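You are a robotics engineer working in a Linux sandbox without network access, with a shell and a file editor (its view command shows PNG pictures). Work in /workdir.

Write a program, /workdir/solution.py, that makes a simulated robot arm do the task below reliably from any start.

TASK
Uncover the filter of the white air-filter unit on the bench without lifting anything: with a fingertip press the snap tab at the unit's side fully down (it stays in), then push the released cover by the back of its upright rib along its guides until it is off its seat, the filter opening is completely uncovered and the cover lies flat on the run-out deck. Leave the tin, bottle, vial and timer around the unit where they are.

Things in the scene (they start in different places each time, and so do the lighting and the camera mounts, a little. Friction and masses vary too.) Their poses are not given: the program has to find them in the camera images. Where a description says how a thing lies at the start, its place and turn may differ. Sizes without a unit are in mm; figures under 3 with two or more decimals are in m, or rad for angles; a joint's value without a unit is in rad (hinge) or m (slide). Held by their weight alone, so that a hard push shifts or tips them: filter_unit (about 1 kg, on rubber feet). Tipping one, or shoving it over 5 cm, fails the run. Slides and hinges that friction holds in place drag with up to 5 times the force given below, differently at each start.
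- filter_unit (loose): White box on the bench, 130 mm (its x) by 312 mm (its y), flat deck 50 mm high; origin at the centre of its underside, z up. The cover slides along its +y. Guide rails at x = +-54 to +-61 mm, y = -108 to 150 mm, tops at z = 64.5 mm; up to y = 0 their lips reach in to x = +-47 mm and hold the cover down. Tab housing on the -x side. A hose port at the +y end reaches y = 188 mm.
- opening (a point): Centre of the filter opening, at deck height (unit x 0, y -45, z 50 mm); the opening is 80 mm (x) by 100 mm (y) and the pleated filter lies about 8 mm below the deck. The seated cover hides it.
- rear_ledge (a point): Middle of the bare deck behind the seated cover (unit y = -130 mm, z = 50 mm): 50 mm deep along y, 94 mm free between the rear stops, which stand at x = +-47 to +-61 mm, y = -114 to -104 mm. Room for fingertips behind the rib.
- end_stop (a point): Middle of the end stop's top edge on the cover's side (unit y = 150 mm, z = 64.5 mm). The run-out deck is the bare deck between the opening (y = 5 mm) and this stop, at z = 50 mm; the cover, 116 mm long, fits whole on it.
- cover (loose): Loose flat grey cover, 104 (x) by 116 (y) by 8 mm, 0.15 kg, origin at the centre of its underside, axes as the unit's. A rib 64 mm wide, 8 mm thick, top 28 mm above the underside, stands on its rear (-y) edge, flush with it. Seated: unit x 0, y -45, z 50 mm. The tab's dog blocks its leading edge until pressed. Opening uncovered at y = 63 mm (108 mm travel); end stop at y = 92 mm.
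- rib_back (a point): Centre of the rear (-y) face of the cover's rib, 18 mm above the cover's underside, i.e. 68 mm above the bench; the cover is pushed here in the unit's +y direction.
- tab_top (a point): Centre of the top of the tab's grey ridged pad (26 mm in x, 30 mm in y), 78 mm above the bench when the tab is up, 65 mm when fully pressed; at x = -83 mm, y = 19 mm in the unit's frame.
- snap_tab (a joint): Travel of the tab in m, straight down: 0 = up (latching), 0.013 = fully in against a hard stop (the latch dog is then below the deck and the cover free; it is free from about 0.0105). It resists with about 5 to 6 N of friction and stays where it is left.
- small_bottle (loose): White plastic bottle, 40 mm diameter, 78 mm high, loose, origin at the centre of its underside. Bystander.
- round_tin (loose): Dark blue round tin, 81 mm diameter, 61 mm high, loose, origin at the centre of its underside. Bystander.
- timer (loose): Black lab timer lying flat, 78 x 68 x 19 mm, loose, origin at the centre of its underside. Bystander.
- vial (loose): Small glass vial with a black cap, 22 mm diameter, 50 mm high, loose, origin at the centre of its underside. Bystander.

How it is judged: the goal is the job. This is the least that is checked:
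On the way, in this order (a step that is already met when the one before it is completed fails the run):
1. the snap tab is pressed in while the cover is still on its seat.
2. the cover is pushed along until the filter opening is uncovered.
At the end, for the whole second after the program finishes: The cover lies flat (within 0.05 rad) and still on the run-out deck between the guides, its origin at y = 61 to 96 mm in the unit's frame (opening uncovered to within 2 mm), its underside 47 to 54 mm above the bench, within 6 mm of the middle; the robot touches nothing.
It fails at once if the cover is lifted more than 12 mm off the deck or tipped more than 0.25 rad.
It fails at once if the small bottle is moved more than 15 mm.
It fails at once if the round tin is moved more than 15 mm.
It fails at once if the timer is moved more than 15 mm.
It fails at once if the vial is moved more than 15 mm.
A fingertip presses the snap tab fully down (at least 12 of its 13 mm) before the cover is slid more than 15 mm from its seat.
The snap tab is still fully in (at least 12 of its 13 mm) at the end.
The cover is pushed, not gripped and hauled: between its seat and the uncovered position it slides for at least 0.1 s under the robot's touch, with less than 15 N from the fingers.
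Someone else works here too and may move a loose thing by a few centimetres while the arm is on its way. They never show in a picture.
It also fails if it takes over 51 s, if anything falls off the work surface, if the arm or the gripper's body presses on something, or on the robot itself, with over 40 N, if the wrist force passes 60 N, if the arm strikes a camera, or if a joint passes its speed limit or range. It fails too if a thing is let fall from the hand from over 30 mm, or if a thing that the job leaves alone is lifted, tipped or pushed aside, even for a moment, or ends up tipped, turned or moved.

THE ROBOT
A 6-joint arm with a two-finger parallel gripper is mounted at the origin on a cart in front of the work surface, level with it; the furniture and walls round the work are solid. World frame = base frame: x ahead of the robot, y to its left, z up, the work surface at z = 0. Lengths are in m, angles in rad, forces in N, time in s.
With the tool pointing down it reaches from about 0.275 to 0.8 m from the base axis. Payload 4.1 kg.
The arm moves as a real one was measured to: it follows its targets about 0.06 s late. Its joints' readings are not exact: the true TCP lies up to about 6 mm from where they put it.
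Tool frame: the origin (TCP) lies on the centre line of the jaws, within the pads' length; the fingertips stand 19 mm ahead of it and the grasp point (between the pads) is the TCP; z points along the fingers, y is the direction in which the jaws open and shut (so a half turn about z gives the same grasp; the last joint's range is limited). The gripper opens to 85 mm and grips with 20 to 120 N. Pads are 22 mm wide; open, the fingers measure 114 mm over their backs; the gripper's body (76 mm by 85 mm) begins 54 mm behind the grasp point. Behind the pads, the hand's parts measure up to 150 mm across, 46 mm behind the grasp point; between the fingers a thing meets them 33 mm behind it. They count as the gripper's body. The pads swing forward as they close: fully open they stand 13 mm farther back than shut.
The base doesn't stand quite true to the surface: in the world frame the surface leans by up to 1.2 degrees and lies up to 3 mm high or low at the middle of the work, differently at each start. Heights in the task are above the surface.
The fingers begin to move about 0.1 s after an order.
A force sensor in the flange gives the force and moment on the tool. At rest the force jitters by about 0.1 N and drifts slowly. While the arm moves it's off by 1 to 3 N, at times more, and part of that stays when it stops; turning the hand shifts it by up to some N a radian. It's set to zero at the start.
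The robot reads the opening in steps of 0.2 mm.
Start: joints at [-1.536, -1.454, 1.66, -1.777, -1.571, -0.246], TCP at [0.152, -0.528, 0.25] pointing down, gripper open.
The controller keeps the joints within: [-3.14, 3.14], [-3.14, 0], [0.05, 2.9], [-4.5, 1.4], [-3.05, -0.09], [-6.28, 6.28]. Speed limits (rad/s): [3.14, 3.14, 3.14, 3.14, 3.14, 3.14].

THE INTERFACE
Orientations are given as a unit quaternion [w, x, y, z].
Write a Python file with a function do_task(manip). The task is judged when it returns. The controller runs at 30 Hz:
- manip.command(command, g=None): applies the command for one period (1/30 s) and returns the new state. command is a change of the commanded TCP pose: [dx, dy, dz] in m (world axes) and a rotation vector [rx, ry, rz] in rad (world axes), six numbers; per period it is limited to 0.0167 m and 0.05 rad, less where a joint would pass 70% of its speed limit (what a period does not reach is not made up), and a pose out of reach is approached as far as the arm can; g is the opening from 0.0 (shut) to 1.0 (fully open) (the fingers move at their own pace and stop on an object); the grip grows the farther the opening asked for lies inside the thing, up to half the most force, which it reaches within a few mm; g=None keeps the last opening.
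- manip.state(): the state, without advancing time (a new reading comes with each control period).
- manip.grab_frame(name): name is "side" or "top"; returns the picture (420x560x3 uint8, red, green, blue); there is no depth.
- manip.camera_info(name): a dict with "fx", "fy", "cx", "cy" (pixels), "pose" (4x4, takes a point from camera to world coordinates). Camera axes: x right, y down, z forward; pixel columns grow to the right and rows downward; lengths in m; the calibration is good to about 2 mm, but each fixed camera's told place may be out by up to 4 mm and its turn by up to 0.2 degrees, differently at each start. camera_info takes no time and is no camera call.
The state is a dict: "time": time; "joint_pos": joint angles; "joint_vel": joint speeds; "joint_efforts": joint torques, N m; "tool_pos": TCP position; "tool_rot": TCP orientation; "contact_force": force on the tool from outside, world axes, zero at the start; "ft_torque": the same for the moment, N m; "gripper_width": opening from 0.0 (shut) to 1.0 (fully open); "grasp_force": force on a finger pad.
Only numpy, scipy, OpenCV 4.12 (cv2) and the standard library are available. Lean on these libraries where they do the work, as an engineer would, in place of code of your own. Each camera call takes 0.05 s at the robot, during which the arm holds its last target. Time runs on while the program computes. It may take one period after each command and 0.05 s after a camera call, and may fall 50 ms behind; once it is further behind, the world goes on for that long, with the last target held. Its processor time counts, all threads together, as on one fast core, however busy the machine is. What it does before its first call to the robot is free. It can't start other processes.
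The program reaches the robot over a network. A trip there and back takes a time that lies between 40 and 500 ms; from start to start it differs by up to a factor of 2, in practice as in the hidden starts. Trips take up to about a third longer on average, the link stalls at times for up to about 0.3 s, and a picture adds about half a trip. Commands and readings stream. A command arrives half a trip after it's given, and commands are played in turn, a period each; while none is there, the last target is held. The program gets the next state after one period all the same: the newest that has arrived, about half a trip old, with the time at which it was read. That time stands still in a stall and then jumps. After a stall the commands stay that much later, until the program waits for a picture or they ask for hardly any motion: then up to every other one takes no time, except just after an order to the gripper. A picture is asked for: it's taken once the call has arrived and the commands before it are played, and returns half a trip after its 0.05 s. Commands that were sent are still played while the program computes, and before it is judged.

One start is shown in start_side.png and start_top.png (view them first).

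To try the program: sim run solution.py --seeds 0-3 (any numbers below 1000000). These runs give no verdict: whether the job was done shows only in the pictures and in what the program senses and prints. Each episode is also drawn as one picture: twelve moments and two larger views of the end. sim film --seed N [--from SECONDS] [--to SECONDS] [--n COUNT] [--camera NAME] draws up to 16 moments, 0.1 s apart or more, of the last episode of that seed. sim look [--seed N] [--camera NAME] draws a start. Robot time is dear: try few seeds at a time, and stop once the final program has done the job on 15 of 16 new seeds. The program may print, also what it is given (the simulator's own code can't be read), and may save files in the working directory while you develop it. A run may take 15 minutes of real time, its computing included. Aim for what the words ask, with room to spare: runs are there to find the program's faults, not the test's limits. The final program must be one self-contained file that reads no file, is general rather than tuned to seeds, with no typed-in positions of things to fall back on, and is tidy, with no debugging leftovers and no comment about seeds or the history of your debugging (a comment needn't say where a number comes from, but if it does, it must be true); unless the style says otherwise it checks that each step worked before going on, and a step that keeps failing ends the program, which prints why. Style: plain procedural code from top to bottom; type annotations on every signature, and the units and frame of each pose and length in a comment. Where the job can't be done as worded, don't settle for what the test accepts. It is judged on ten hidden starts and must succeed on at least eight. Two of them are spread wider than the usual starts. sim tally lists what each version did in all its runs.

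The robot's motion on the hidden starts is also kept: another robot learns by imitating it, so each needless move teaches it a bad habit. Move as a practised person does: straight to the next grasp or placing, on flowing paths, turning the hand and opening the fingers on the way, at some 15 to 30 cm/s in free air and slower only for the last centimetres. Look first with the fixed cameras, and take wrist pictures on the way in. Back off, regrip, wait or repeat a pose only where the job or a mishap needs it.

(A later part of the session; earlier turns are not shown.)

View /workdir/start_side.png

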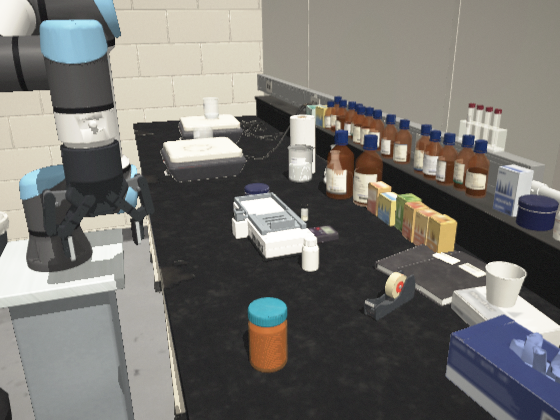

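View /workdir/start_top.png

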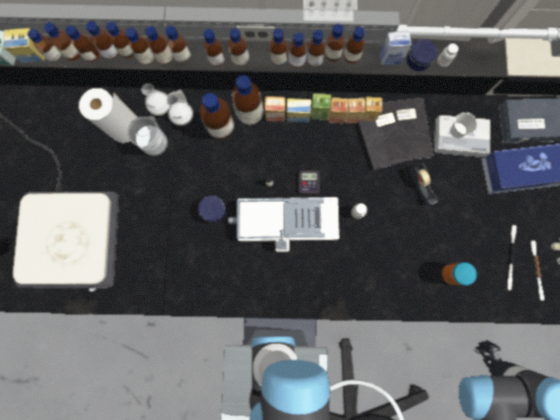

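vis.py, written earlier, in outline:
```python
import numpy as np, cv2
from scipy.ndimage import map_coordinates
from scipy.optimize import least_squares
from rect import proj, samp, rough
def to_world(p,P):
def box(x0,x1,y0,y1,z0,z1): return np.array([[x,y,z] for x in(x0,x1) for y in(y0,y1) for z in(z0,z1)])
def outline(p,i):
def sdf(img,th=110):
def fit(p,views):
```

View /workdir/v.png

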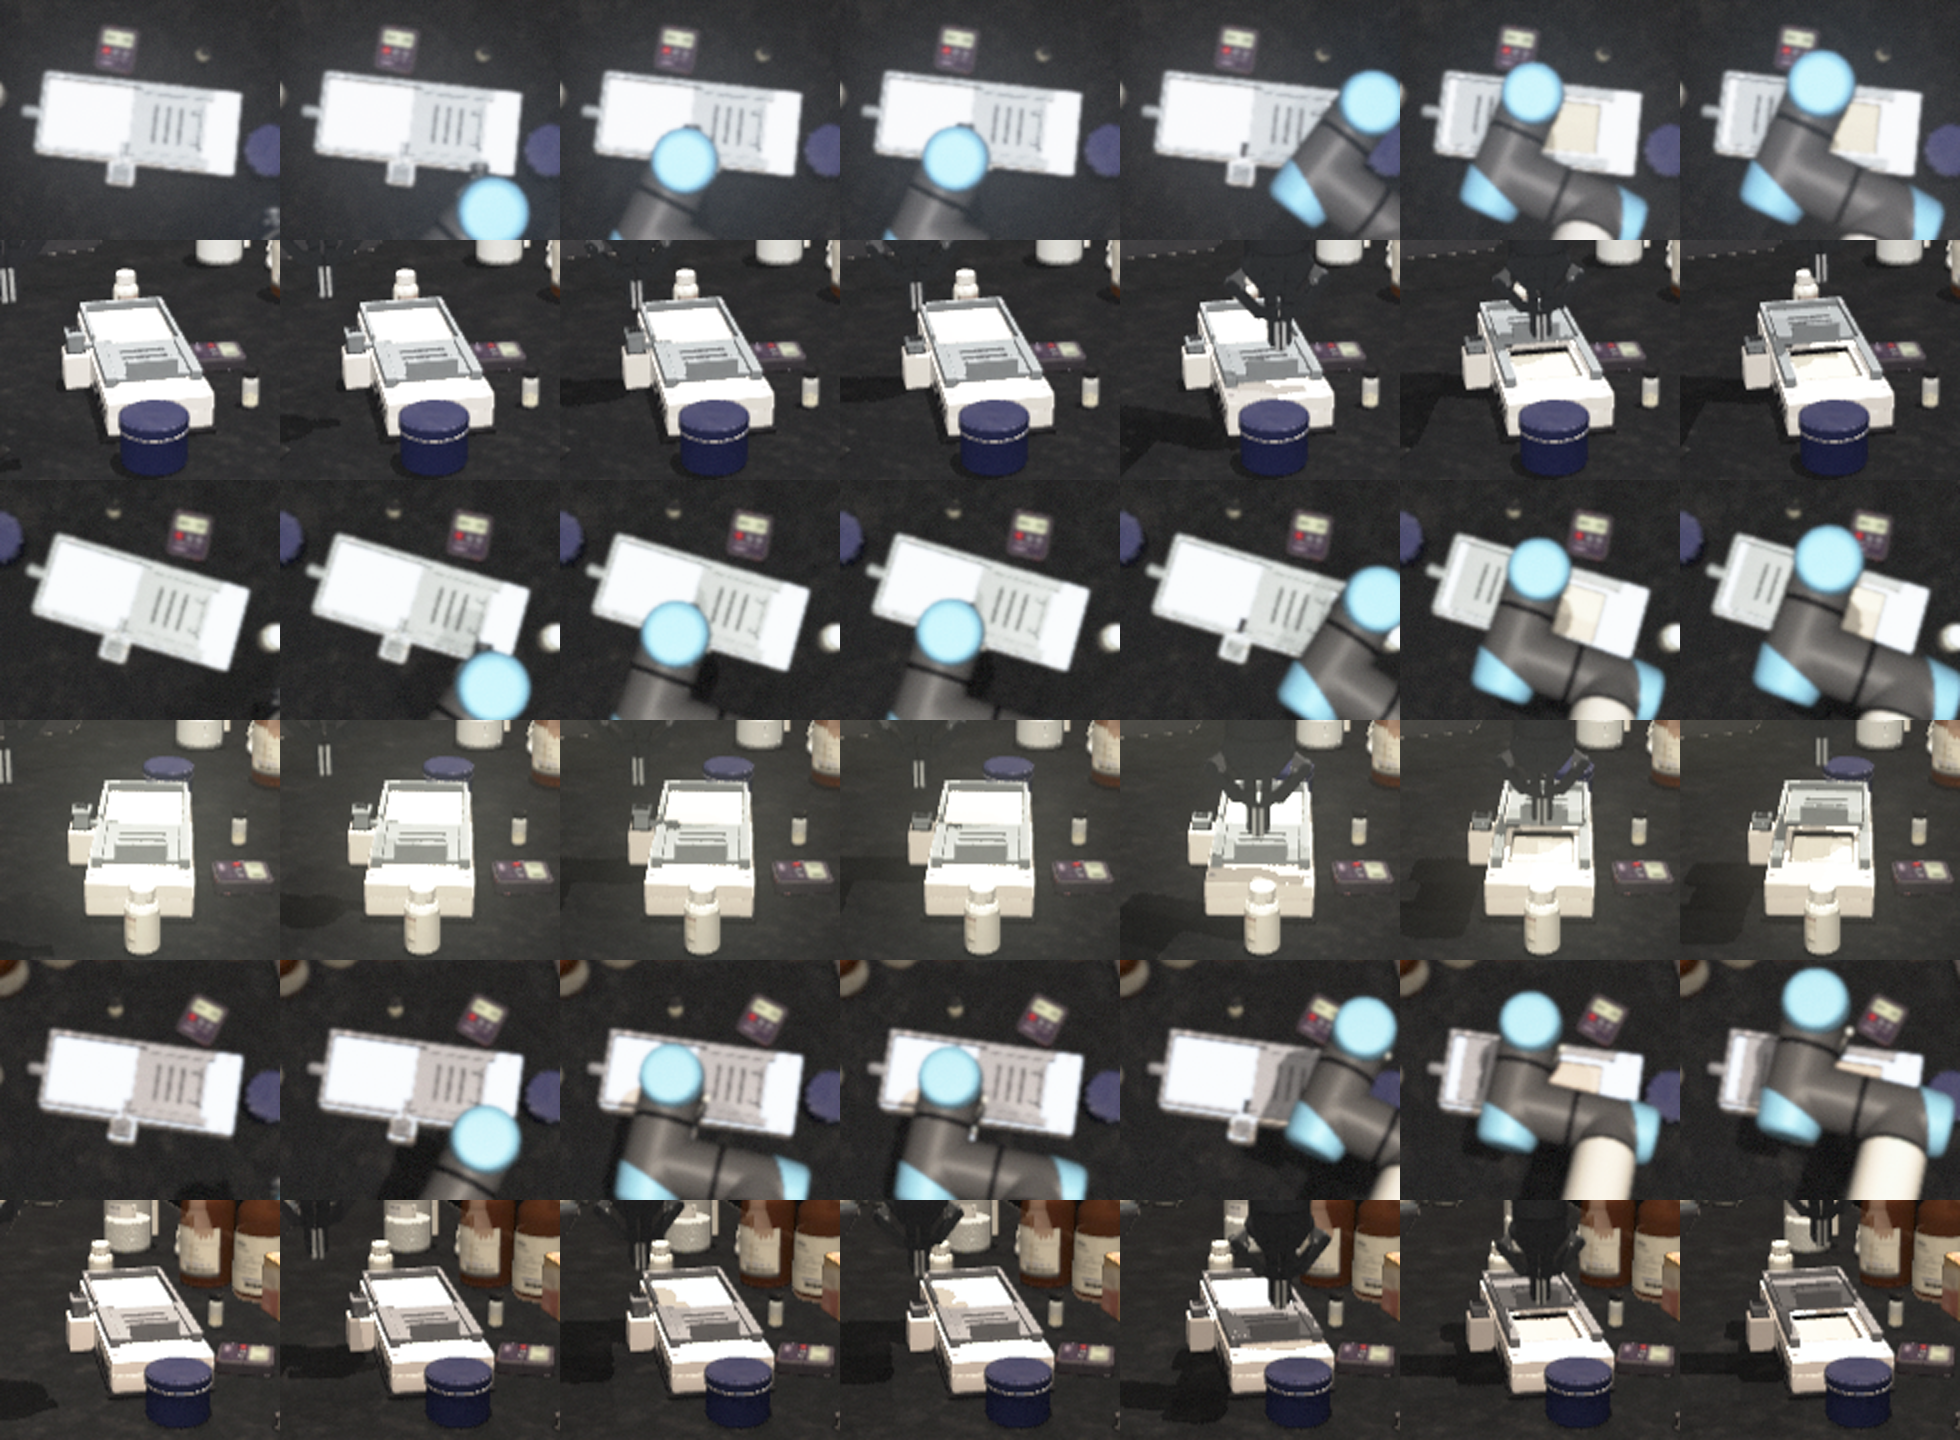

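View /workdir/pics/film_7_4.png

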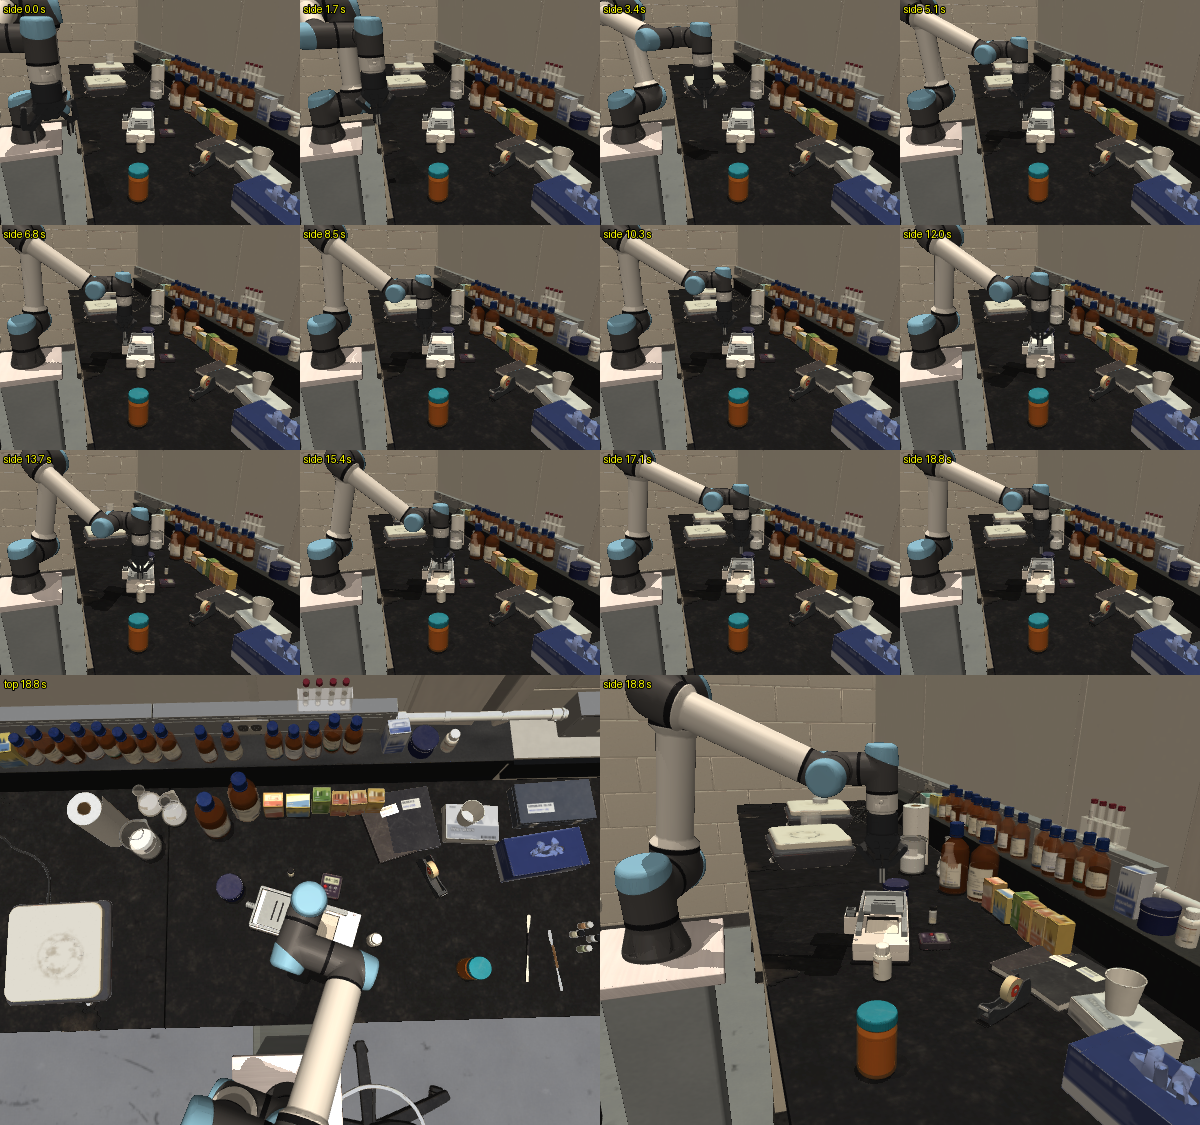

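```bash
cd /workdir; cat > an2.py <<'E'
import pickle,glob,numpy as np,cv2
from vis import *
np.set_printoptions(precision=2,suppress=True,linewidth=200)
for j,f in enumerate(sorted(glob.glob('data/exp*'))):
    log,fr,p=pickle.load(open(f,'rb')); print(f)
    t=[d['s']['time'] for d in fr]
    for d in fr: print(d['tag'],(fit(p,[(sdf(d['top']),d['top_i'])])[0]-p)*1e3,end='; ')
    ey=np.array([-np.sin(p[2]),np.cos(p[2])])
    print();print([(round(float((s['tool_pos'][:2]-p[:2])@ey*1e3)),round(float(s['grasp_force']),3)) for s,c in log if t[7]+.9<s['time']<t[8]])
    k=next(k for k,(s,c) in enumerate(log) if s['grasp_force']>0)
    print([(round(float(s['tool_pos'][2]*1e3),2),round(float(s['grasp_force']),2)) for s,c in log[k-3:k+8]])
E
python3 an2.py
```

```text
data/exp_0.509_-0.076.pk
start [0. 0. 0.]; way1 [ 0.01 -0.08  0.1 ]; way2 [ 0.18 -0.05  1.18]; way3 [0.22 0.   1.65]; way4 [ 0.35 -0.14  3.12]; way5 [ 0.35 -0.48  4.05]; pressed [ 0.31 -0.4   3.68]; ledge [0.81 8.15 9.81]; pushed [ 0.17 -0.14  4.15]; end [0.77 6.84 5.96]; 
[(-121, 0.0), (-121, 0.0), (-121, 0.0), (-121, 0.0), (-121, 0.0), (-121, 0.0), (-120, 0.0), (-120, 0.0), (-120, 0.0), (-119, 0.0), (-118, 0.0), (-117, 0.0), (-116, 0.0), (-115, 0.0), (-114, 0.0), (-113, 0.0), (-111, 0.0), (-110, 0.0), (-108, 0.0), (-106, 0.0), (-104, 0.031), (-103, 0.175), (-101, 0.171), (-99, 0.168), (-96, 0.173), (-94, 0.176), (-92, 0.178), (-90, 0.181), (-87, 0.184), (-85, 0.187), (-83, 0.191), (-80, 0.195), (-78, 0.198), (-75, 0.202), (-73, 0.206), (-71, 0.21), (-67, 0.215), (-65, 0.219), (-62, 0.224), (-59, 0.227), (-57, 0.233), (-54, 0.238), (-51, 0.243), (-49, 0.248), (-46, 0.243), (-43, 0.249), (-41, 0.232), (-38, 0.233), (-35, 0.235), (-33, 0.243), (-31, 0.247), (-28, 0.23), (-25, 0.232), (-23, 0.233), (-20, 0.232), (-18, 0.243), (-16, 0.244), (-13, 0.246), (-11, 0.233), (-9, 0.232), (-6, 0.232), (-5, 0.239), (-3, 0.242), (-1, 0.245), (1, 0.23), (3, 0.231), (5, 0.24), (6, 0.24), (8, 0.245), (10, 0.228), (11, 0.232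), (12, 0.237), (13, 0.241), (13, 0.241), (13, 0.241)]
[(102.35, 0.0), (102.07, 0.0), (101.81, 0.0), (101.61, 0.53), (101.43, 4.43), (101.3, 5.91), (101.1, 5.93), (100.87, 5.94), (100.64, 5.94), (100.44, 5.94), (100.1, 5.94)]
data/exp_0.537_-0.069.pk
start [-0.27 -0.6  -0.79]; way1 [0.03 1.89 0.57]; way2 [1.03 3.78 5.67]; way3 [-0.27 -0.37 -1.49]; way4 [1.25 4.14 9.37]; way5 [-0.21 -1.34 -0.14]; pressed [-0.21 -1.35  0.23]; ledge [1.34 4.84 2.21]; pushed [-0.44 -1.66  9.  ]; end [1.61 4.59 4.16]; 
[(-125, 0.0), (-125, 0.0), (-125, 0.0), (-125, 0.0), (-125, 0.0), (-124, 0.0), (-124, 0.0), (-123, 0.0), (-123, 0.0), (-122, 0.0), (-121, 0.0), (-120, 0.0), (-118, 0.0), (-117, 0.0), (-116, 0.0), (-115, 0.0), (-113, 0.0), (-111, 0.0), (-110, 0.0), (-108, 0.0), (-106, 0.32), (-105, 0.203), (-102, 0.199), (-100, 0.173), (-98, 0.177), (-95, 0.177), (-93, 0.177), (-91, 0.183), (-88, 0.182), (-86, 0.18), (-84, 0.179), (-81, 0.18), (-79, 0.179), (-76, 0.179), (-75, 0.179), (-72, 0.179), (-68, 0.178), (-67, 0.178), (-63, 0.178), (-60, 0.178), (-58, 0.178), (-55, 0.177), (-52, 0.177), (-49, 0.177), (-47, 0.177), (-44, 0.177), (-42, 0.176), (-39, 0.176), (-36, 0.175), (-34, 0.176), (-32, 0.176), (-29, 0.176), (-26, 0.175), (-23, 0.175), (-21, 0.174), (-19, 0.175), (-17, 0.174), (-14, 0.175), (-12, 0.17), (-10, 0.174), (-8, 0.174), (-6, 0.175), (-4, 0.17), (-3, 0.171), (0, 0.169), (2, 0.173), (3, 0.175), (5, 0.166), (6, 0.175), (7, 0.165), (9, 0.168), (10, 0.175), (11, 0.167), (12, 0.169), (13, 0.175), (13, 0.172)]
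[(102.18, 0.0), (101.9, 0.0), (101.64, 0.0), (101.37, 1.06), (101.23, 4.08), (101.14, 5.9), (100.93, 5.92), (100.74, 5.93), (100.48, 5.94), (100.22, 5.94), (99.97, 5.94)]
data/exp_0.657_-0.033.pk
start [ 0.01 -0.02  0.07]; way1 [-0.12 -0.06  0.04]; way2 [-0.12 -0.04  0.25]; way3 [ 0.03 -0.11 -0.15]; way4 [-0.25  0.05 -1.96]; way5 [-0.87 -1.44  4.49]; pressed [-0.4  -0.17  2.19]; ledge [ 0.33  2.23 -0.55]; pushed [-0.78  2.   -6.15]; end [ -0.65   1.38 -10.58]; 
[(-129, 0.0), (-129, 0.0), (-129, 0.0), (-129, 0.0), (-129, 0.0), (-128, 0.0), (-128, 0.0), (-127, 0.0), (-126, 0.0), (-125, 0.0), (-124, 0.0), (-123, 0.0), (-122, 0.0), (-120, 0.0), (-119, 0.0), (-117, 0.0), (-116, 0.0), (-115, 0.0), (-112, 0.0), (-111, 0.0), (-109, 0.001), (-106, 0.263), (-105, 0.324), (-103, 0.256), (-100, 0.285), (-97, 0.269), (-95, 0.268), (-93, 0.27), (-90, 0.301), (-88, 0.257), (-85, 0.278), (-83, 0.273), (-80, 0.274), (-77, 0.274), (-75, 0.274), (-73, 0.273), (-69, 0.273), (-67, 0.272), (-67, 0.272), (-67, 0.272), (-67, 0.272), (-57, 0.163), (-57, 0.221), (-57, 0.304), (-56, 0.395), (-53, 0.306), (-51, 0.279), (-49, 0.271), (-45, 0.267), (-43, 0.267), (-41, 0.268), (-38, 0.268), (-35, 0.267), (-33, 0.268), (-30, 0.267), (-28, 0.267), (-26, 0.268), (-23, 0.267), (-21, 0.267), (-18, 0.266), (-16, 0.266), (-14, 0.266), (-13, 0.266), (-11, 0.266), (-8, 0.266), (-6, 0.265), (-4, 0.265), (-3, 0.265), (-1, 0.265), (0, 0.265), (2, 0.264), (3, 0.265), (4, 0.264), (6, 0.263), (6, 0.265)]
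[(97.07, 0.0), (96.8, 0.0), (96.62, 0.0), (96.34, 3.35), (96.29, 4.71), (96.2, 5.89), (96.03, 5.92), (95.84, 5.93), (95.57, 5.94), (95.3, 5.94), (95.05, 5.94)]
```

```bash
cd /workdir; cat > solution.py <<'E'
"""Press the filter unit's snap tab, then push its cover onto the run-out deck.

The top camera finds the unit; the shut fingers, pointing down, do both steps.

Lengths are in m, angles in rad, forces in N and times in s. Frames:
  world: the robot's base frame, z up.
  unit:  origin at the centre of the unit's underside, the cover slides along +y.
A "placement" is [x, y, z, yaw] of a frame in the world. `unit` is the unit's
placement. `hand` is the commanded placement of the fingertips, with yaw the
direction in which the jaws open; every move updates it in place.
"""
from typing import Any, Callable, Optional

import cv2
import numpy as np
from scipy.interpolate import BSpline
from scipy.ndimage import map_coordinates
from scipy.optimize import least_squares
from scipy.spatial.transform import Rotation

# The unit (m, unit frame). Boxes are (x0, x1, y0, y1, z0, z1).
BODY_BOX = (-0.065, 0.065, -0.156, 0.156, 0.003, 0.050)
RAILS_BOX = (-0.061, 0.061, -0.114, 0.156, 0.050, 0.0645)
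HOUSING_BOX = (-0.101, -0.065, -0.002, 0.040, 0.0, 0.050)
SEATED_COVER_BOX = (-0.061, 0.061, -0.103, 0.013, 0.050, 0.058)
DECK_Z = 0.050
TAB_X, TAB_Y, TAB_UP_Z, TAB_TRAVEL = -0.083, 0.019, 0.078, 0.013
COVER_TOP_Z = 0.058
COVER_SEATED_Y, COVER_OPEN_Y, COVER_GOAL_Y = -0.045, 0.063, 0.079
RIB_BACK = 0.058                # m from the cover's origin back to the rib's rear face
SLOTS_Y = (-0.020, 0.0, 0.020)  # m from the cover's origin to its dark slots

# The robot.
PERIOD = 1 / 30                 # s
TIP_AHEAD = 0.019               # m from the TCP to the fingertips
FINGER_HALF_WIDTH = 0.011       # m, along the push
WRIST_TOP = 0.36                # m from the fingertips up to the top of the wrist
TRAVEL_SPEED, NEAR_SPEED, PUSH_SPEED = 0.28, 0.20, 0.12  # m/s
PRESS_SPEED, CREEP_SPEED = 0.020, 0.004                  # m/s
ACCELERATION = 0.7              # m/s^2
CLEAR_Z = 0.108                 # m, unit frame: fingertips clear of all things
PUSH_Z = 0.062                  # m, unit frame: fingertips on the rib, off the deck

# Forces (N).
CONTACT_FORCE = 3.0             # at the wrist: the fingertips are on the tab
STOP_RISE = 4.0                 # above the tab's friction: it is against its stop
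PRESS_LIMIT = 38.0
JAM_FORCE = 7.0                 # at the wrist: the cover does not slide
PAD_TOUCH = 0.05                # on a finger pad: it touches the rib

SEARCH_X, SEARCH_Y = (0.15, 0.98), (-0.62, 0.62)  # m, world: the bench within reach
CELL = 0.004                    # m per cell of the search map
TRIES = 3


class StepFailed(Exception):
    """A step could not be done; the message says why."""


# ---------------------------------------------------------------- geometry

def to_world(frame: np.ndarray, points: Any) -> np.ndarray:
    """Take points (m) from the frame with the given placement to the world."""
    return np.asarray(points) @ Rotation.from_euler("z", frame[3]).as_matrix().T + frame[:3]


def to_frame(frame: np.ndarray, point: np.ndarray) -> np.ndarray:
    """Take a point (m) from the world to the frame with the given placement."""
    return (point - frame[:3]) @ Rotation.from_euler("z", frame[3]).as_matrix()


def project(camera: dict, points: np.ndarray) -> np.ndarray:
    """Pixel (column, row) of world points (m)."""
    pose = np.asarray(camera["pose"])
    seen = (points - pose[:3, 3]) @ pose[:3, :3]
    return seen[..., :2] / seen[..., 2:] * [camera["fx"], camera["fy"]] + [camera["cx"], camera["cy"]]


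def corners(box: tuple) -> np.ndarray:
    """The eight corners of a box (m, in the box's frame)."""
    return np.array([[x, y, z] for x in box[0:2] for y in box[2:4] for z in box[4:6]])


def grid(xs: np.ndarray, ys: np.ndarray, z: float) -> np.ndarray:
    """Level grid of points (m), with x along the columns and y along the rows."""
    x, y = np.meshgrid(xs, ys)
    return np.dstack([x, y, np.full_like(x, z)])


def tip_of(state: dict) -> np.ndarray:
    """Measured fingertip position (m, world)."""
    return np.asarray(state["tool_pos"]) - [0.0, 0.0, TIP_AHEAD]


def hand_at(unit: np.ndarray, hand: np.ndarray, x: float, y: float, z: float) -> np.ndarray:
    """Placement with the fingertips at (x, y, z) (m, unit frame) and the jaws along
    the unit's x axis, by the shorter turn from `hand`."""
    turn = (unit[3] - hand[3] + np.pi / 2) % np.pi - np.pi / 2
    return np.append(to_world(unit, [x, y, z]), hand[3] + turn)


# ------------------------------------------------------------------ vision

def whiteness(picture: np.ndarray) -> np.ndarray:
    """About 0 for the dark bench and for coloured things, 1 for the white deck."""
    red, green, blue = cv2.split(picture.astype(np.float32))
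    low, high = cv2.min(cv2.min(red, green), blue), cv2.max(cv2.max(red, green), blue)
    level = low - np.maximum(high - low - 35, 0)
    dark, white = np.percentile(level[::4, ::4], [25, 99])
    return np.clip((level - dark) / (white - dark), 0, 1).astype(np.float32)


def sample(image: np.ndarray, camera: dict, points: np.ndarray) -> np.ndarray:
    """The image's values at a grid of world points (m)."""
    return cv2.remap(image, project(camera, points).astype(np.float32), None, cv2.INTER_LINEAR)


def unit_template(yaw: float) -> np.ndarray:
    """Zero-mean plan of the unit turned by yaw (rad), in a rim of dark bench."""
    axis = np.arange(-48, 49) * CELL  # m from the unit's origin, world axes
    local = to_frame(np.array([0.0, 0.0, 0.0, yaw]), grid(axis, axis, 0.0))
    x, y = local[..., 0], local[..., 1]
    plan = np.zeros(x.shape, np.float32)
    for box, shade in ((BODY_BOX, 1.0), (HOUSING_BOX, 0.9), (SEATED_COVER_BOX, 0.7)):
        plan[(x > box[0]) & (x < box[1]) & (y > box[2]) & (y < box[3])] = shade
    used = cv2.dilate(plan, cv2.getStructuringElement(cv2.MORPH_ELLIPSE, (13, 13))) > 0
    return np.where(used, plan - plan[used].mean(), 0).astype(np.float32)


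def search_unit(white: np.ndarray, camera: dict, last: Optional[np.ndarray]) -> np.ndarray:
    """Rough placement of the unit: anywhere in reach, or near its last placement."""
    if last is None:
        xs, ys = np.arange(*SEARCH_X, CELL), np.arange(*SEARCH_Y, CELL)
        yaws = np.radians(np.arange(-180, 180, 6))
    else:
        around = np.arange(-68, 69) * CELL
        xs, ys = last[0] + around, last[1] + around
        yaws = last[3] + np.radians(np.arange(-24, 25, 3))
    plan = sample(white, camera, grid(xs, ys, DECK_Z))
    best_score, best = -np.inf, np.zeros(4)
    for yaw in yaws:
        template = unit_template(yaw)
        _, score, _, (column, row) = cv2.minMaxLoc(cv2.matchTemplate(plan, template, cv2.TM_CCORR))
        if score > best_score:
            half = len(template) // 2
            best_score, best = score, np.array([xs[column + half], ys[row + half], 0.0, yaw])
    return best


def silhouette(unit: np.ndarray, camera: dict) -> np.ndarray:
    """Points (m, unit frame) along the unit's outline as the camera sees it."""
    hulls = []
    for solid in (np.vstack([corners(BODY_BOX), corners(RAILS_BOX)]), corners(HOUSING_BOX)):
        pixels = project(camera, to_world(unit, solid)).astype(np.float32)
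        order = cv2.convexHull(pixels, returnPoints=False)[:, 0]
        hulls.append((solid[order], pixels[order]))
    points = []
    for (ring, pixels), (_, other) in zip(hulls, hulls[::-1]):
        for i in range(len(ring)):
            count = int(np.linalg.norm(pixels[i] - pixels[i - 1]) / 1.5)
            for share in np.linspace(0, 1, count + 2)[1:-1]:
                pixel = pixels[i - 1] + share * (pixels[i] - pixels[i - 1])
                if cv2.pointPolygonTest(other, pixel.tolist(), True) < -2:
                    points.append(ring[i - 1] + share * (ring[i] - ring[i - 1]))
    return np.array(points)


def fit_outline(white: np.ndarray, camera: dict, rough: np.ndarray) -> tuple[np.ndarray, float]:
    """Refine the unit's placement on the bright region's edge. Also returns the share
    of the outline that lies on that edge; the arm may hide the rest."""
    outline = silhouette(rough, camera)  # m, unit frame
    centre = project(camera, to_world(rough, [0.0, 0.0, DECK_Z]))
    zoom, half = 3, 80  # half: pixels from the crop's centre to its border
    crop = cv2.getRectSubPix(white, (2 * half + 1, 2 * half + 1), centre.round().tolist())
    bright = (cv2.resize(crop, None, fx=zoom, fy=zoom) > 0.4).astype(np.uint8)
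    outside = (cv2.distanceTransform(1 - bright, cv2.DIST_L2, 5)
               - cv2.distanceTransform(bright, cv2.DIST_L2, 5)) / zoom  # pixels

    def misses(guess: np.ndarray) -> np.ndarray:
        """Pixels from outline to edge for [x, y, yaw, pixels by which blur widens the unit]."""
        pixels = project(camera, to_world(np.insert(guess[:3], 2, 0.0), outline))
        where = (pixels - centre.round() + half + 0.5) * zoom - 0.5
        return map_coordinates(outside, where.T[::-1], order=1, mode="nearest") + guess[3]

    guess = np.array([rough[0], rough[1], rough[3], 0.5])
    for tolerance in (2.0, 0.8):  # pixels
        guess = least_squares(misses, guess, loss="cauchy", f_scale=tolerance, max_nfev=20,
                              x_scale=[0.003, 0.003, 0.02, 1.0]).x
    return np.insert(guess[:3], 2, 0.0), float(np.mean(np.abs(misses(guess)) < 1.0))


def find_unit(manip: Any, last: Optional[np.ndarray]) -> tuple[np.ndarray, np.ndarray]:
    """The unit's placement, and the whiteness picture in which it was found."""
    camera = manip.camera_info("top")
    for _ in range(TRIES):
        white = whiteness(manip.grab_frame("top"))
        unit, share = fit_outline(white, camera, search_unit(white, camera, last))
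        if share > (0.65 if last is None else 0.35):
            return unit, white
    raise StepFailed("the filter unit is not to be found in the top picture")


def find_cover(white: np.ndarray, camera: dict, unit: np.ndarray) -> Optional[float]:
    """The cover's y (m, unit frame) from its three dark slots; None if they do not show."""
    ys = np.arange(-0.090, 0.135, 0.001)  # m, unit frame
    strip = sample(white, camera, to_world(unit, grid(np.linspace(-0.022, 0.022, 15), ys, COVER_TOP_Z)))
    shade = np.log(strip + 0.1)
    side = 8  # rows from a slot to the plain cover beside it
    dip = np.minimum(np.roll(shade, side, 0), np.roll(shade, -side, 0)) - shade
    dip = np.sqrt(np.clip(dip, 0, None).mean(axis=1))
    places = ys[(ys > COVER_SEATED_Y - 0.010) & (ys < 0.100)]
    scores = np.mean([np.interp(places + slot, ys, dip) for slot in SLOTS_Y], axis=0)
    return float(places[scores.argmax()]) if scores.max() > 0.2 else None


# ------------------------------------------------------------------ motion

def step_to(manip: Any, hand: np.ndarray, target: np.ndarray) -> dict:
    """Command the placement `target` for one period, with the fingers shut."""
    dx, dy, dz, turn = target - hand
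    hand[:] = target
    return manip.command([dx, dy, dz, 0.0, 0.0, turn], 0.0)


def glide(manip: Any, hand: np.ndarray, way: list[np.ndarray], speed: float,
          start_speed: float = 0.0, end_speed: float = 0.0,
          abort: Optional[Callable[[dict], bool]] = None) -> list[dict]:
    """Move through the placements in `way`, rounding the corners, at up to `speed` (m/s).
    Stops early once `abort` holds for a state. Returns the states read on the way."""
    points = np.array([hand, *way])
    degree = min(2, len(way))
    knots = np.r_[[0.0] * degree, np.linspace(0, 1, len(points) - degree + 1), [1.0] * degree]
    path = BSpline(knots, points, degree)(np.linspace(0, 1, 200))
    moves = np.diff(path, axis=0) * [1, 1, 1, 0.25]  # m; a turn counts 0.25 m per rad
    lengths = np.linalg.norm(moves, axis=1) + 1e-9
    bends = np.linalg.norm(np.diff(moves / lengths[:, None], axis=0), axis=1) / lengths[1:]
    caps = np.r_[start_speed, np.minimum(speed, np.sqrt(ACCELERATION / (bends + 1e-9))), end_speed]
    along = np.r_[0.0, np.cumsum(lengths)]
    speeds = np.sqrt(np.min(caps ** 2 + 2 * ACCELERATION * np.abs(along[:, None] - along), axis=1))
    times = np.r_[0.0, np.cumsum(2 * lengths / (speeds[1:] + speeds[:-1]))]
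    states = []
    for time in np.linspace(0, times[-1], int(np.ceil(times[-1] / PERIOD)) + 1)[1:]:
        target = np.array([np.interp(time, times, column) for column in path.T])
        states.append(step_to(manip, hand, target))
        if abort is not None and abort(states[-1]):
            break
    return states


# ------------------------------------------------------------------- steps

def reach_tab(manip: Any, hand: np.ndarray, unit: np.ndarray) -> np.ndarray:
    """Bring the fingertips over the tab and look again there, following the unit if
    someone has moved it. Returns the unit's placement."""
    for _ in range(TRIES + 1):
        above = hand_at(unit, hand, TAB_X, TAB_Y, CLEAR_Z)
        high = hand + 0.85 * (above - hand)
        high[2] = max(hand[2], above[2])
        glide(manip, hand, [high, above], TRAVEL_SPEED)
        unit, _ = find_unit(manip, unit)
        if np.linalg.norm(hand_at(unit, hand, TAB_X, TAB_Y, CLEAR_Z)[:2] - hand[:2]) < 0.006:
            return unit
    raise StepFailed("the filter unit does not stay in place")


def press_tab(manip: Any, hand: np.ndarray, unit: np.ndarray) -> Optional[float]:
    """Press the tab until its hard stop is felt. Returns the fingertips' height there
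    (m, world), or None if the tab was not felt to travel to its stop."""
    rest = manip.state()["contact_force"][2]
    free_z = unit[2] + TAB_UP_Z + 0.013  # m, world: the last height without contact
    glide(manip, hand, [hand_at(unit, hand, TAB_X, TAB_Y, free_z - unit[2])], NEAR_SPEED,
          end_speed=PRESS_SPEED)
    drag = []  # N, felt while the tab slides
    for _ in range(int(8.0 / PERIOD)):
        state = manip.state()
        z, force = tip_of(state)[2], state["contact_force"][2] - rest
        if force < CONTACT_FORCE:
            free_z, drag = z, []
        travel = free_z - z
        near_stop = travel > TAB_TRAVEL - 0.004
        if force > PRESS_LIMIT or (near_stop and drag and force > np.median(drag) + STOP_RISE):
            return float(z) if near_stop else None
        if z < unit[2] + TAB_UP_Z - TAB_TRAVEL - 0.015:
            return None
        if travel > 0.001:
            drag.append(force)
        # The stop is stiff and the readings come late: creep wherever something hard may
        # be near, and never command far beyond the last reading.
        touching = force >= CONTACT_FORCE
        creep_below = free_z - TAB_TRAVEL + 0.002 if touching else unit[2] + TAB_UP_Z - 0.010
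        speed, lead = (PRESS_SPEED, 0.006) if hand[2] > creep_below else (CREEP_SPEED, 0.0018)
        drop = np.clip(hand[2] - (z - lead), 0.0, speed * PERIOD)
        step_to(manip, hand, hand - [0.0, 0.0, drop, 0.0])
    return None


def release_cover(manip: Any, hand: np.ndarray, unit: np.ndarray) -> np.ndarray:
    """Press the tab fully in. Returns the unit's placement, with its height as felt."""
    for _ in range(TRIES):
        unit = reach_tab(manip, hand, unit)
        stop_z = press_tab(manip, hand, unit)
        if stop_z is not None:
            unit[2] = stop_z - (TAB_UP_Z - TAB_TRAVEL)
            return unit
        glide(manip, hand, [hand_at(unit, hand, TAB_X, TAB_Y, CLEAR_Z)], NEAR_SPEED)
    raise StepFailed("the snap tab was not felt to go down to its stop")


def push_cover(manip: Any, hand: np.ndarray, unit: np.ndarray, cover_y: float) -> None:
    """Swing over the rib of the cover at `cover_y` (m, unit frame), come down behind it
    and push the cover to the run-out deck in one stroke; stop if it jams."""
    touch_y = cover_y - RIB_BACK - FINGER_HALF_WIDTH  # m, unit frame: fingers meet the rib
    behind_y = touch_y - 0.017
    x, y, _ = to_frame(unit, hand[:3])
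    swing = [(x, y, CLEAR_Z), (x / 4, behind_y + (y - behind_y) / 4, CLEAR_Z), (0.0, behind_y, CLEAR_Z),
             (0.0, behind_y, PUSH_Z + 0.020), (0.0, behind_y, PUSH_Z), (0.0, touch_y - 0.003, PUSH_Z)]
    states = glide(manip, hand, [hand_at(unit, hand, *point) for point in swing], NEAR_SPEED,
                   end_speed=PUSH_SPEED / 2)
    rest = np.median([state["contact_force"] for state in states[-8:]], axis=0)
    forward = to_world(unit, [0.0, 1.0, 0.0]) - unit[:3]

    def jammed(state: dict) -> bool:
        """Whether the cover pushes back harder than a sliding cover does."""
        return (rest - state["contact_force"]) @ forward > JAM_FORCE

    stroke = COVER_GOAL_Y - cover_y
    states = glide(manip, hand, [hand_at(unit, hand, 0.0, touch_y + 0.6 * stroke, PUSH_Z)], PUSH_SPEED,
                   start_speed=PUSH_SPEED / 2, end_speed=PUSH_SPEED, abort=jammed)
    if jammed(states[-1]):
        return
    # Where the pads first felt the rib tells the stroke's end better than the camera does.
    felt = [to_frame(unit, tip_of(state))[1] for state in states if state["grasp_force"] > PAD_TOUCH]
    if felt and abs(felt[0] - touch_y) < 0.012:
        touch_y = felt[0]
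    glide(manip, hand, [hand_at(unit, hand, 0.0, touch_y + stroke, PUSH_Z)], PUSH_SPEED,
          start_speed=PUSH_SPEED, abort=jammed)


def withdraw(manip: Any, hand: np.ndarray, unit: np.ndarray) -> None:
    """Come away from the rib and up, to where the wrist does not hide the run-out deck."""
    eye = np.asarray(manip.camera_info("top")["pose"])[:3, 3]  # m, world
    hidden = to_world(unit, [-0.040, -0.030, DECK_Z])          # m, world: may be hidden
    height = CLEAR_Z + 0.020                                   # m, unit frame
    wrist = hidden + (eye - hidden) * (height + WRIST_TOP - DECK_Z) / (eye[2] - hidden[2])
    end_x, end_y, _ = to_frame(unit, wrist)
    x, y, z = to_frame(unit, hand[:3])
    way = [(x, y - 0.008, z + 0.010), (x, y - 0.012, height), (end_x, end_y, height)]
    glide(manip, hand, [hand_at(unit, hand, *point) for point in way], NEAR_SPEED)


def uncover_filter(manip: Any, hand: np.ndarray, unit: np.ndarray) -> float:
    """Push the cover until it is seen past the opening. Returns its y (m, unit frame)."""
    cover_y = COVER_SEATED_Y
    for _ in range(TRIES):
        push_cover(manip, hand, unit, cover_y)
        withdraw(manip, hand, unit)
        seen, white = find_unit(manip, unit)
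        cover_y = find_cover(white, manip.camera_info("top"), seen)
        if cover_y is None:
            raise StepFailed("the cover is not to be seen after the push")
        if cover_y > COVER_OPEN_Y + 0.002:
            return cover_y
        unit = np.array([seen[0], seen[1], unit[2], seen[3]])
    raise StepFailed(f"the cover sticks at y = {cover_y * 1000:.0f} mm")


def do_task(manip: Any) -> None:
    """Find the unit, press its tab, push its cover open and check the result."""
    state = manip.state()
    jaws = Rotation.from_quat(state["tool_rot"], scalar_first=True).apply([0.0, 1.0, 0.0])
    hand = np.append(tip_of(state), np.arctan2(jaws[1], jaws[0]))
    try:
        unit, _ = find_unit(manip, None)
        unit = release_cover(manip, hand, unit)
        cover_y = uncover_filter(manip, hand, unit)
        print(f"Filter uncovered: the cover lies at y = {cover_y * 1000:.0f} mm.")
    except StepFailed as reason:
        print(f"Stopped: {reason}.")
E
cat > off.py <<'E'
import pickle,glob,time,numpy as np,solution as S
np.set_printoptions(precision=1,suppress=True,linewidth=200)
def go(d,last):
    t=time.process_time(); w=S.whiteness(d['top']); c=d['top_i']; r=S.search_unit(w,c,last); u,sh=S.fit_outline(w,c,r)
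    return u,round(sh,2),S.find_cover(w,c,u),round(time.process_time()-t,3),(r-u)*1e3
for f in sorted(glob.glob('data/*.pkl')): u,*r=go(pickle.load(open(f,'rb')),None); print(u*1e3,*r)
for f in sorted(glob.glob('data/exp*')):
    log,fr,p=pickle.load(open(f,'rb')); u0,*r=go(fr[0],None); print(f,u0*1e3,p*1e3,*r)
    for d in fr[3:]: u,*r=go(d,u0+np.random.uniform(-1,1,4)*[.04,.04,0,.2]); print('  ',d['tag'],(u-u0)*1e3,*r)
E
python3 off.py
```

```text
[ 626.1  -18.8    0.  -310.1] 0.83 -0.04699999999999996 1.639 [-4.1 -1.2  0.  -4. ]
[552.2 121.    0.  341.6] 0.83 -0.04499999999999996 0.482 [ -2.2  -1.    0.  -27.4]
[ 603.5  -37.     0.  -369.6] 0.94 -0.04499999999999996 0.474 [ -1.5   1.    0.  -49.3]
[574.6 -32.3   0.   64.8] 0.96 -0.043999999999999956 0.153 [-4.6  0.3  0.  39.9]
data/exp_0.509_-0.076.pk [507.3 -72.1   0.  -93.3] [508.6 -76.  -96.2] 0.98 -0.04499999999999996 1.111 [ -1.3   0.1   0.  -11.4]
   way3 [-0.  0.  0.  1.] 0.98 -0.04499999999999996 0.141 [ -0.6   0.8   0.  -16.3]
   way4 [-0.  -0.   0.   0.3] 0.95 -0.04499999999999996 0.155 [-0.6 -1.4  0.  24.7]
   way5 [-0.4 -0.   0.   1.1] 0.88 -0.04499999999999996 0.121 [ -1.   -0.5   0.  -20.2]
   pressed [-0.2  0.2  0.   0.8] 0.87 -0.04499999999999996 0.131 [ -2.   -0.5   0.  -24.1]
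   ledge [0.2 1.9 0.  1.4] 0.72 -0.04699999999999996 0.147 [1.4 5.3 0.  1. ]
   pushed [-0.1 -0.5  0.   1.7] 0.72 0.08000000000000015 0.147 [-0.8  3.1  0.   2.4]
   end [-0.2 -0.4  0.   1.9] 0.64 0.08000000000000015 0.127 [-0.5  0.2  0.  12.3]
data/exp_0.537_-0.069.pk [ 537.2  -67.2    0.  -321.2] [ 537.3  -69.1 -321.9] 0.98 -0.04499999999999996 0.135 [-3.2 -0.8  0.   7. ]
   way3 [-0.   0.1  0.   0. ] 0.98 -0.04499999999999996 0.141 [ -2.1  -2.2   0.  -13. ]
   way4 [0.1 0.1 0.  0.5] 0.91 -0.04499999999999996 0.119 [-0.2  1.4  0.  34. ]
   way5 [-0.2  0.   0.   0.5] 0.88 -0.04499999999999996 0.116 [-3.2  0.3  0.  11.6]
   pressed [-0.1  0.1  0.  -0.2] 0.87 -0.04499999999999996 0.13 [0.3 0.3 0.  9.1]
   ledge [0.5 1.9 0.  1.2] 0.78 -0.04699999999999996 0.125 [1.7 5.7 0.  9.7]
   pushed [-0.5  0.2  0.  -3.2] 0.63 0.07800000000000015 0.113 [ 3.5  0.1  0.  37.1]
   end [-0.8  0.4  0.  -6.7] 0.59 0.09800000000000017 0.117 [ 8.3 -0.5  0.  78.5]
data/exp_0.657_-0.033.pk [ 656.7  -31.5    0.  -163.9] [ 656.6  -33.  -165.9] 0.82 -0.04599999999999996 0.151 [ -2.7  -0.5   0.  -45.5]
   way3 [-0.2 -1.6  0.  -1.2] 0.75 -0.04499999999999996 0.229 [ -3.3   0.2   0.  -24.4]
   way4 [ 0.1  0.6  0.  -0.9] 0.73 -0.04699999999999996 0.129 [-3.  -2.5  0.  -6.9]
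   way5 [ 0.3  1.   0.  -3.7] 0.7 -0.04699999999999996 0.128 [-1.8 -1.2  0.   0.6]
   pressed [ 0.2  0.5  0.  -1.7] 0.71 -0.04699999999999996 0.113 [ -2.2  -3.1   0.  -35.4]
   ledge [1.1 2.5 0.  4.3] 0.69 -0.04999999999999996 0.118 [ -12.5    4.     0.  -122.1]
   pushed [ -0.7   1.3   0.  -10.3] 0.53 0.07200000000000015 0.112 [-1.2  1.2  0.  63.8]
   end [ 1.8  3.8  0.  -1.9] 0.48 -0.053999999999999965 0.114 [-4.9 -1.4  0.  32.7]
```

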